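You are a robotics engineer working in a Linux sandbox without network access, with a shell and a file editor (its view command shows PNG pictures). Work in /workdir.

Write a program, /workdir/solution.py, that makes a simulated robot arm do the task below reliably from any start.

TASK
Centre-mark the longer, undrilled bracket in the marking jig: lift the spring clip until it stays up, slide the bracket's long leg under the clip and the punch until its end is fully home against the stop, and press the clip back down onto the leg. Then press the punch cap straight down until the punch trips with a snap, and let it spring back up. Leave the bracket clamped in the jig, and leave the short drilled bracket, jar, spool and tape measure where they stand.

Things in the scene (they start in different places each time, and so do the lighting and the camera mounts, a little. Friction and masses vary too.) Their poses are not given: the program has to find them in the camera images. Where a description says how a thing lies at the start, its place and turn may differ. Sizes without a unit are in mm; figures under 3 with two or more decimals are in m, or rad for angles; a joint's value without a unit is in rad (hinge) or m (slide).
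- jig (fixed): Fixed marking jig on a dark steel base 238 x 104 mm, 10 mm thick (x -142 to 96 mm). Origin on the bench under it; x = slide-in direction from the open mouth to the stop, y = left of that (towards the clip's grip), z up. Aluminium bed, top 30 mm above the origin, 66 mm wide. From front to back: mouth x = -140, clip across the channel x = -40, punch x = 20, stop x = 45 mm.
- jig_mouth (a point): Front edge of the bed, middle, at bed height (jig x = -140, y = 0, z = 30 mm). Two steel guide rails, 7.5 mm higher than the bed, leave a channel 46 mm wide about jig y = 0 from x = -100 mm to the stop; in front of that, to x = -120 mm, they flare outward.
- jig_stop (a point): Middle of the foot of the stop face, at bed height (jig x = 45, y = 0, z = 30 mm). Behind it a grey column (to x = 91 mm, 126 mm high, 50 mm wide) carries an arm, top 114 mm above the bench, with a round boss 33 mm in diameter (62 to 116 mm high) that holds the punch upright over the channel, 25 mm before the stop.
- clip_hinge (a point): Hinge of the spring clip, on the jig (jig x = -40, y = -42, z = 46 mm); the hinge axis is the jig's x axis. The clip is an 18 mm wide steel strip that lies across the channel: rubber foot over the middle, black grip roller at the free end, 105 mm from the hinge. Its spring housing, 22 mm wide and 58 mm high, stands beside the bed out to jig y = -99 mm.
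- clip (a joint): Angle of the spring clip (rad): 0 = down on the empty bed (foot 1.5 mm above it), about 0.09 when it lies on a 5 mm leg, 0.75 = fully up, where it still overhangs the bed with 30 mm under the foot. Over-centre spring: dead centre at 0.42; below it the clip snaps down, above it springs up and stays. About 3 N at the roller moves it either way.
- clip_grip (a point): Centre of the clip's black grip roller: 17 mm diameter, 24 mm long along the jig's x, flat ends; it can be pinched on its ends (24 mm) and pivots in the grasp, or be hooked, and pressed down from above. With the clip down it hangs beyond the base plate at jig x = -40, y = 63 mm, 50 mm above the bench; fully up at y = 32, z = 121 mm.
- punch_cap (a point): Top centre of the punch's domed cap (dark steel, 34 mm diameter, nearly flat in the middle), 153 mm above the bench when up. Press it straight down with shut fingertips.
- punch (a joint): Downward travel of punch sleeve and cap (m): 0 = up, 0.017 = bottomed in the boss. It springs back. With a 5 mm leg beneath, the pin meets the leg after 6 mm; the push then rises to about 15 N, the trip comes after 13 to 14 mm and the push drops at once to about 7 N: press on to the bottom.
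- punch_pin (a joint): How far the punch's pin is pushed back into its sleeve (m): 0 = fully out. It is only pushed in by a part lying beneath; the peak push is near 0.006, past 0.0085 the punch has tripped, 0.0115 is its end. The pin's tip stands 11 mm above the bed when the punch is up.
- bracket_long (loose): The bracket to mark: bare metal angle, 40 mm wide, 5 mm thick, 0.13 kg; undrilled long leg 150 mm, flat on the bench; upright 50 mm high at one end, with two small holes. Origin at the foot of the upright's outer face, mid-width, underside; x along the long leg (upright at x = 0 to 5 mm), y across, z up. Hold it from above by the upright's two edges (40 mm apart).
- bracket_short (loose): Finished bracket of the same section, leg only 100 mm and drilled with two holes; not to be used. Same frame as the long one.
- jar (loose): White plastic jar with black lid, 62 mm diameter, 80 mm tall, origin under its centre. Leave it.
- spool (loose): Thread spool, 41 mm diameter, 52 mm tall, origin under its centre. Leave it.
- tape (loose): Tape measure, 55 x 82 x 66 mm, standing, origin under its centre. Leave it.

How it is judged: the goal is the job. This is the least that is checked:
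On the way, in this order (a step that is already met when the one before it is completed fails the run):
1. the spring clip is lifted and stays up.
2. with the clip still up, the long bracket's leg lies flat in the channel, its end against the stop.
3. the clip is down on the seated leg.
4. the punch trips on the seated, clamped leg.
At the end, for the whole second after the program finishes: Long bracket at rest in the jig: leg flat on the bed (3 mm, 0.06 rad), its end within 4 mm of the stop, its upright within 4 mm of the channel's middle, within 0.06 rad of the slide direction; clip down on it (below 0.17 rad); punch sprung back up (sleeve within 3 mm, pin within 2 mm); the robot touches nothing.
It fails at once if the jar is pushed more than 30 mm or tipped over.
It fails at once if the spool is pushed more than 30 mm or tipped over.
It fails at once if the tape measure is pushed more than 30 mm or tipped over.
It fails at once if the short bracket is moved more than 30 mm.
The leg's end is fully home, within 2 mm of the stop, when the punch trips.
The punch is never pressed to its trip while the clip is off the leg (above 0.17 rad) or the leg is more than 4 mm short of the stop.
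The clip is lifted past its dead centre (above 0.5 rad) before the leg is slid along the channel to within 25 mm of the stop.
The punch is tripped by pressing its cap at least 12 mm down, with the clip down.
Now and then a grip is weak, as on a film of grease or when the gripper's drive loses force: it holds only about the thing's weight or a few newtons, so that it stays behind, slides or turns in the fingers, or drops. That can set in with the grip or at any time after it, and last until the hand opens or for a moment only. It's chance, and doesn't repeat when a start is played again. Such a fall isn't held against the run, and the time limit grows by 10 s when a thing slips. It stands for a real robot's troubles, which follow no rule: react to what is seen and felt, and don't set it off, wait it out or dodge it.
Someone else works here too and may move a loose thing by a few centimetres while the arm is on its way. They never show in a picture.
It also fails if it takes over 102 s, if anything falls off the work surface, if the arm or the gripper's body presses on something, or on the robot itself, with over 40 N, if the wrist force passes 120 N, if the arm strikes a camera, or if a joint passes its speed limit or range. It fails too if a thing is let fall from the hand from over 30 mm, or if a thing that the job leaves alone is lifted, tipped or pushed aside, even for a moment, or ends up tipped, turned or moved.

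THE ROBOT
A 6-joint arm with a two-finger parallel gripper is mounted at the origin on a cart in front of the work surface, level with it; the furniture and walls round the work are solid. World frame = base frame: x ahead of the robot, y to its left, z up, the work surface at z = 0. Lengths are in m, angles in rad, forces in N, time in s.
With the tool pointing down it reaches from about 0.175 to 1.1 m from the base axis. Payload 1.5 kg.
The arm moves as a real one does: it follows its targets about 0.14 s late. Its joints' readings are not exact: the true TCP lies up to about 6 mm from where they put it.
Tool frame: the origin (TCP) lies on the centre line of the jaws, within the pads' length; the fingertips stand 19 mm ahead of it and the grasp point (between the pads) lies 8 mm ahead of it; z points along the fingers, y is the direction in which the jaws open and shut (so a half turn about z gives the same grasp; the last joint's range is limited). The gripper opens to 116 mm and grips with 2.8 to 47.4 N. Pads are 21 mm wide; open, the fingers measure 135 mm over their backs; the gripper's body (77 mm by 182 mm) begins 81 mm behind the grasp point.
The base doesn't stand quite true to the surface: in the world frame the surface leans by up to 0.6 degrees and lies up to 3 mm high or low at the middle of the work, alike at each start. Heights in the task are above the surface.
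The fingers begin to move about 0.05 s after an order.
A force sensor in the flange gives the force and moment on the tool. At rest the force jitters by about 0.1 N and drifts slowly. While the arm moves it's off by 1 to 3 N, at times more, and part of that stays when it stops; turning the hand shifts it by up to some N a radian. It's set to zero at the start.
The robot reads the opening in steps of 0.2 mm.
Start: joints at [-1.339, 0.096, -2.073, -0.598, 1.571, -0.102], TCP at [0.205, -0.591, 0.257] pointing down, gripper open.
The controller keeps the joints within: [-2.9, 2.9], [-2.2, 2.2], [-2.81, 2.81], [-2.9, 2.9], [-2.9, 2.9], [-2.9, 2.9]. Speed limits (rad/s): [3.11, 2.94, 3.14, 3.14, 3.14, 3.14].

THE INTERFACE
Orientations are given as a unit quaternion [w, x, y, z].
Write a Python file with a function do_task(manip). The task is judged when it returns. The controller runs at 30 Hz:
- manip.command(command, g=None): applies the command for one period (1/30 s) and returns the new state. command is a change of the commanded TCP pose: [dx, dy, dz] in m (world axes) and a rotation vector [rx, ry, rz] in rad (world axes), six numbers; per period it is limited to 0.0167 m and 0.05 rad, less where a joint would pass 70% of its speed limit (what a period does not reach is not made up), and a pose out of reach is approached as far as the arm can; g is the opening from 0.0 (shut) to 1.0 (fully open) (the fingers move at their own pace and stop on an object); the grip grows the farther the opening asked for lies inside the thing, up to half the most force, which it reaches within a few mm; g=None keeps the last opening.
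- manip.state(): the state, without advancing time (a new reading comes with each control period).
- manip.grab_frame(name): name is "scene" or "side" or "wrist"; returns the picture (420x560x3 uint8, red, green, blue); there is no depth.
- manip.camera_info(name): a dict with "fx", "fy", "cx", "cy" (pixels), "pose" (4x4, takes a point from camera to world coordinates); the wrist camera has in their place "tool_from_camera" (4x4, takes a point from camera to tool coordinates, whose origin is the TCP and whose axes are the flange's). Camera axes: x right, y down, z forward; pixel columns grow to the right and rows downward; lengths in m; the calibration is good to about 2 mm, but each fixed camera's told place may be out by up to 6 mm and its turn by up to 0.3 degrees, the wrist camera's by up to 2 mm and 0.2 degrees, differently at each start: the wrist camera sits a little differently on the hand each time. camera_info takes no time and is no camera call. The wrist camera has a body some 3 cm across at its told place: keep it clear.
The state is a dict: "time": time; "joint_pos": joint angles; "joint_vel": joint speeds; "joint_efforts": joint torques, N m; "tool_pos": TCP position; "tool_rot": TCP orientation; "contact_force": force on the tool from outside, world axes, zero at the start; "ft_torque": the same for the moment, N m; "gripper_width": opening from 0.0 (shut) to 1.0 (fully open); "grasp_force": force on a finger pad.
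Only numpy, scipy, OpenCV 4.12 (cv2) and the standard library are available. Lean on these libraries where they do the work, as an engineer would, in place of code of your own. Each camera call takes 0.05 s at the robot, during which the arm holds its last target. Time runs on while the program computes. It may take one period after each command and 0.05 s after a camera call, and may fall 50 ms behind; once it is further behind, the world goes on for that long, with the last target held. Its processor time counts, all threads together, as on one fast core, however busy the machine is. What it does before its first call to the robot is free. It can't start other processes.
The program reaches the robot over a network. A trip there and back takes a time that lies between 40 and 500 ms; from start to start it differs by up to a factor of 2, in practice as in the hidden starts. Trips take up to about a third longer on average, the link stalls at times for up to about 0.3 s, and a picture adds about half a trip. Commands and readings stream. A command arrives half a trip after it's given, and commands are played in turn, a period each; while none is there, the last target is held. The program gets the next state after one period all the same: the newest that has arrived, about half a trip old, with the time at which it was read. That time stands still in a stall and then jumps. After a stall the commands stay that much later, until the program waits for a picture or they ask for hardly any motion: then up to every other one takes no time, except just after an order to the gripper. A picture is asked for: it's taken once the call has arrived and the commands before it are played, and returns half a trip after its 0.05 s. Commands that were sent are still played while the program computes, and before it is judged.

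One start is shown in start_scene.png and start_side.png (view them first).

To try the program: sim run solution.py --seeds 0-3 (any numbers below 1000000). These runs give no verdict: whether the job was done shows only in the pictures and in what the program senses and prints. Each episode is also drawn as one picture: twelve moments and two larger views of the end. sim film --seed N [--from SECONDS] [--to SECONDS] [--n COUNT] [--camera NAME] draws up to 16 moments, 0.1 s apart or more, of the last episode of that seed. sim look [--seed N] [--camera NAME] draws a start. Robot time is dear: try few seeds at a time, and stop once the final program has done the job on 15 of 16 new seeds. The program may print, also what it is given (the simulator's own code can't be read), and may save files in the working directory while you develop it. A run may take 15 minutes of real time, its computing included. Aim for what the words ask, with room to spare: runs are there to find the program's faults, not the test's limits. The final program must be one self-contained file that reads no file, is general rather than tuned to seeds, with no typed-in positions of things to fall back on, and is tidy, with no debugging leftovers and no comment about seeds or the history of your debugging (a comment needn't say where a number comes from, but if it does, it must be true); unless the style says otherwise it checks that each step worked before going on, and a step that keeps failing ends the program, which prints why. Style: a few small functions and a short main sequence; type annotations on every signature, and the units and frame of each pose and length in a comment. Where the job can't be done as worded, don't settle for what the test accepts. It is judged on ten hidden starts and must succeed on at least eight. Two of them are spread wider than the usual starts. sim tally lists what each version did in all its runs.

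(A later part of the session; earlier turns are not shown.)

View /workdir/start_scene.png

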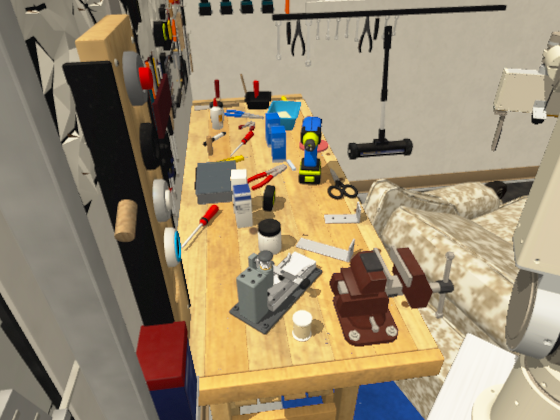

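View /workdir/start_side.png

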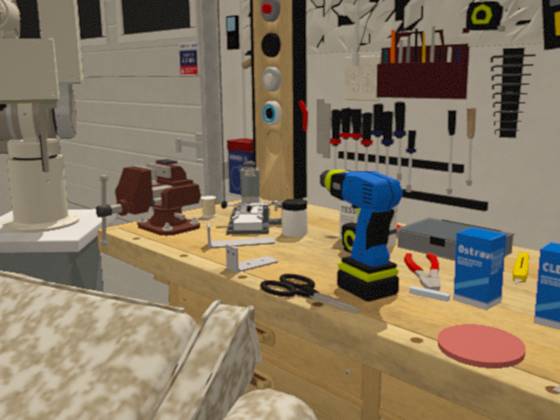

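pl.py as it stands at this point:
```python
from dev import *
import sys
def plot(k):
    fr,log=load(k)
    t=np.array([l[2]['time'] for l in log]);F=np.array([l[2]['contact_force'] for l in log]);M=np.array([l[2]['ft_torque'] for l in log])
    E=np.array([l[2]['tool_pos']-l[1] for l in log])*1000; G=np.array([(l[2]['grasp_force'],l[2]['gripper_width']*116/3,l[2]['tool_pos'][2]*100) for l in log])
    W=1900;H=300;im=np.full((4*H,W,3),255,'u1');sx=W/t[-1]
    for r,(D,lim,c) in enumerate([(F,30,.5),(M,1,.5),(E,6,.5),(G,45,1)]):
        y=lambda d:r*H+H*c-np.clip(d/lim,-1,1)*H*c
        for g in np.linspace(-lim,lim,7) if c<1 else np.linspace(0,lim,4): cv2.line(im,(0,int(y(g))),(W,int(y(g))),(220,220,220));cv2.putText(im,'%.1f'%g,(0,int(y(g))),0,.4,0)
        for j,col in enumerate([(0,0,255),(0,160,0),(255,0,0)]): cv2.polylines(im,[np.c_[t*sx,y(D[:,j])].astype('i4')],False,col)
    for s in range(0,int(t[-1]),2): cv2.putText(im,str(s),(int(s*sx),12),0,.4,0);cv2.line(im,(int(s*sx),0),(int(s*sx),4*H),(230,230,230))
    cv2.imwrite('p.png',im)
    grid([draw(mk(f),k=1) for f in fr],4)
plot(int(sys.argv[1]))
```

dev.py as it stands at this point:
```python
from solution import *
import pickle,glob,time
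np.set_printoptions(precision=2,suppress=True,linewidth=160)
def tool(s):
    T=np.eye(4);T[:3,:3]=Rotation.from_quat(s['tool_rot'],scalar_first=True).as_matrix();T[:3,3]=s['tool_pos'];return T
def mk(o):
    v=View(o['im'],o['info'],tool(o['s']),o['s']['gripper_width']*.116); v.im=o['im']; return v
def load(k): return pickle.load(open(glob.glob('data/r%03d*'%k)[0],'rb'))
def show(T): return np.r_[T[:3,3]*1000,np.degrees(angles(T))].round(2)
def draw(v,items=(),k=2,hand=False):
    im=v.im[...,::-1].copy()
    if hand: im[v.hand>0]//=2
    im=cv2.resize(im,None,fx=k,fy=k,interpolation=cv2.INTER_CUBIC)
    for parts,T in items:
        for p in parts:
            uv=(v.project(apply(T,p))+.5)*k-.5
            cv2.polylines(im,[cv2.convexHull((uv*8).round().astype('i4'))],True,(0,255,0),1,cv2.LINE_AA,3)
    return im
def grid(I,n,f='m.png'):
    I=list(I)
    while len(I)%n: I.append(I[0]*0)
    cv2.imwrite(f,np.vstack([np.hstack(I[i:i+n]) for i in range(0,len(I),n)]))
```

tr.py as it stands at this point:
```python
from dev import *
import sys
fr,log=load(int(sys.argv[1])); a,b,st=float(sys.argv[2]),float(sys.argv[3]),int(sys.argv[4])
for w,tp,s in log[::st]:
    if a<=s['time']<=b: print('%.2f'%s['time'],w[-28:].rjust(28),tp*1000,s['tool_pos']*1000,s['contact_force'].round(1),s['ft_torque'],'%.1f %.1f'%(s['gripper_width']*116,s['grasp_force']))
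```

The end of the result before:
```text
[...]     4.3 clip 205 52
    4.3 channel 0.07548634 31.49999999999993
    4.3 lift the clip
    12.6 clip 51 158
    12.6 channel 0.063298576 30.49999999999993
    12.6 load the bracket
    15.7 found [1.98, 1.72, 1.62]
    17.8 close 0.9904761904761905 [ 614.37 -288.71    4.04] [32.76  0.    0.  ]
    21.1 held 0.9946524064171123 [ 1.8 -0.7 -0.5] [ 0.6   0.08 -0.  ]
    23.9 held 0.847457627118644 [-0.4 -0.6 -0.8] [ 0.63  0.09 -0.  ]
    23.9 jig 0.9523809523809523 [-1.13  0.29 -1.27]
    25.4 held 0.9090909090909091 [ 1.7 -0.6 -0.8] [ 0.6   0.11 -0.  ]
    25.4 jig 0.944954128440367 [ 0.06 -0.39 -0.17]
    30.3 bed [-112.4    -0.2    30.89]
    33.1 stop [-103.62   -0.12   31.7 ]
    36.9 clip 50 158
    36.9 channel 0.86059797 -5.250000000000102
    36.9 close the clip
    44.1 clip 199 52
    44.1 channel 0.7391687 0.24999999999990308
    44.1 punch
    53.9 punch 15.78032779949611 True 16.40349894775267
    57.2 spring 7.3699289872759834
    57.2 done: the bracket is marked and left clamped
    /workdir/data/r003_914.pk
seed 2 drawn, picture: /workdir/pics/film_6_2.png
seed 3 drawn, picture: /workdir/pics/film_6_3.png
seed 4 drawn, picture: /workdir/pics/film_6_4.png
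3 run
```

```bash
cd /workdir; python3 pl.py 4; cat > t6.py <<'E'
from dev import *
I=[]
for k,i in [(4,1),(4,2),(2,-2),(3,-2),(4,-1),(2,1)]:
    fr,log=load(k);v=mk(fr[i]);I.append(draw(v,k=4)[150:850,200:1500])
grid(I,2,'n.png')
E
python3 t6.py; python3 tr.py 4 7 11.5 4
```

View /workdir/p.png

View /workdir/m.png

View /workdir/n.png

```text
7.02 ket/<lambda>/swing_clip/step [512.2  -66.01  72.41] [512.   -66.37  73.18] [0.1 1.1 0.5] [ 0.02  0.04 -0.02] 43.9 0.0
7.14 lambda>/swing_clip/hold/step [512.2  -66.01  72.41] [512.28 -66.44  73.26] [0.2 1.2 0.6] [ 0.03  0.03 -0.  ] 43.9 0.0
7.28 lambda>/swing_clip/hold/step [512.2  -66.01  72.41] [512.34 -66.45  73.32] [-0.1  1.   0.9] [ 0.03  0.04 -0.01] 35.9 0.0
7.41 lambda>/swing_clip/hold/step [512.2  -66.01  72.41] [513.06 -64.23  73.47] [ 6.8 12.2 -3.1] [ 2.22 -1.37  0.13] 23.8 11.5
7.54 mbda>/swing_clip/follow/step [512.21 -66.01  72.46] [513.1  -64.06  73.5 ] [ 6.   7.4 -3.6] [ 1.32 -1.2  -0.01] 23.8 23.7
7.68 mbda>/swing_clip/follow/step [512.36 -66.07  73.66] [513.11 -64.06  73.51] [ 6.   7.1 -3.4] [ 1.32 -1.2  -0.01] 23.8 23.7
7.78 mbda>/swing_clip/follow/step [512.75 -66.2   76.26] [513.11 -64.07  73.51] [ 5.8  7.3 -3.3] [ 1.32 -1.18 -0.02] 23.8 23.7
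7.95 mbda>/swing_clip/follow/step [513.42 -66.43  80.03] [513.1  -64.07  73.5 ] [ 6.   7.5 -3.3] [ 1.33 -1.19 -0.02] 23.8 23.7
8.08 mbda>/swing_clip/follow/step [514.44 -66.78  84.73] [513.16 -64.09  74.45] [ 8.5  7.  -4.4] [ 1.18 -1.69 -0.02] 23.8 23.7
8.20 mbda>/swing_clip/follow/step [515.88 -67.28  90.09] [513.35 -64.14  77.3 ] [13.6  5.3 -6.2] [ 0.95 -2.58  0.05] 23.8 23.7
8.32 mbda>/swing_clip/follow/step [517.75 -67.92  95.86] [513.71 -64.24  81.07] [16.   4.5 -7.1] [ 0.75 -3.12  0.06] 23.8 23.7
8.48 mbda>/swing_clip/follow/step [520.06 -68.72 101.78] [514.62 -64.49  86.9 ] [14.4  3.9 -7.2] [ 0.73 -2.7   0.07] 23.8 23.7
8.62 mbda>/swing_clip/follow/step [522.75 -69.65 107.62] [515.66 -64.81  91.93] [11.5  3.8 -7.6] [ 0.73 -2.26  0.05] 23.8 23.7
8.75 mbda>/swing_clip/follow/step [525.7  -70.67 113.16] [516.99 -65.21  97.03] [ 9.5  4.4 -7.1] [ 0.77 -1.7   0.06] 23.8 23.7
8.87 mbda>/swing_clip/follow/step [528.77 -71.72 118.19] [518.36 -65.64 101.37] [ 6.4  4.8 -5.2] [ 0.83 -1.09  0.05] 23.8 23.7
9.01 mbda>/swing_clip/follow/step [531.77 -72.76 122.57] [520.13 -66.17 106.15] [ 1.7  5.3 -3.8] [ 0.93 -0.24  0.04] 23.8 23.7
9.13 mbda>/swing_clip/follow/step [534.48 -73.69 126.16] [521.99 -66.8  110.36] [-6.1  7.7 -0.1] [1.6  1.48 0.06] 23.8 23.7
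9.28 mbda>/swing_clip/follow/step [536.68 -74.45 128.85] [524.31 -67.52 115.02] [-11.6   8.5   4. ] [1.72 2.68 0.05] 23.8 23.7
9.42 mbda>/swing_clip/follow/step [538.15 -74.96 130.54] [525.96 -68.02 117.92] [-17.9   9.7   8.3] [1.91 3.85 0.02] 23.8 23.7
9.54 mbda>/swing_clip/follow/step [538.68 -75.14 131.14] [527.28 -68.42 120.03] [-22.3  10.1  11.6] [2.07 4.82 0.01] 23.8 23.7
9.62 /swing_clip/settle/hold/step [538.68 -75.14 131.14] [527.94 -68.62 121.02] [-24.7  10.9  13.8] [2.13 5.3  0.  ] 23.8 23.7
9.82 mbda>/swing_clip/settle/step [538.68 -75.14 131.14] [528.92 -68.93 122.43] [-27.8  11.6  16.4] [ 2.23  5.94 -0.  ] 23.8 23.7
9.95 mbda>/swing_clip/settle/step [538.68 -75.14 131.14] [528.98 -68.94 122.55] [-27.4  11.6  16.5] [ 2.21  5.88 -0.01] 23.8 23.7
10.08 mbda>/swing_clip/settle/step [538.68 -75.14 131.14] [528.97 -68.94 122.53] [-27.4  11.4  17. ] [ 2.22  5.9  -0.  ] 23.8 23.7
10.20 mbda>/swing_clip/settle/step [538.68 -75.14 131.14] [528.97 -68.94 122.53] [-27.6  11.4  17. ] [ 2.22  5.9  -0.  ] 23.8 23.7
10.34 mbda>/swing_clip/settle/step [538.68 -75.14 131.14] [528.97 -68.94 122.52] [-27.7  11.3  17. ] [ 2.22  5.9  -0.02] 23.8 23.7
10.47 mbda>/swing_clip/settle/step [538.68 -75.14 131.14] [528.96 -68.94 122.52] [-27.6  11.3  16.8] [2.22 5.9  0.  ] 23.8 23.7
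10.61 mbda>/swing_clip/settle/step [538.68 -75.14 131.14] [528.96 -68.94 122.52] [-27.5  11.3  16.8] [ 2.22  5.92 -0.01] 23.8 23.7
10.72 mbda>/swing_clip/settle/step [538.68 -75.14 131.14] [528.96 -68.94 122.52] [-27.4  11.6  16.7] [ 2.22  5.91 -0.01] 23.8 23.7
10.88 lambda>/swing_clip/jaws/step [538.68 -75.14 131.14] [528.97 -68.94 122.53] [-27.6  11.2  16.7] [2.21 5.91 0.  ] 23.8 23.7
11.02 lambda>/swing_clip/jaws/step [538.68 -75.14 131.14] [531.94 -70.28 124.81] [-0.6  1.6  0.2] [ 0.06  0.04 -0.  ] 29.9 0.0
11.12 lambda>/swing_clip/jaws/step [538.68 -75.14 131.14] [535.65 -71.44 127.62] [-0.5  1.5  0.4] [ 0.03  0.01 -0.01] 41.0 0.0
11.28 nspect/rise/move/follow/step [538.68 -75.14 137.01] [537.48 -73.53 129.86] [-0.3  1.7  0.5] [-0.01  0.04 -0.02] 43.9 0.0
11.41 nspect/rise/move/follow/step [538.68 -75.14 157.04] [538.03 -74.74 131.07] [-0.2  1.2  0. ] [ 0.02  0.03 -0.01] 43.9 0.0
```

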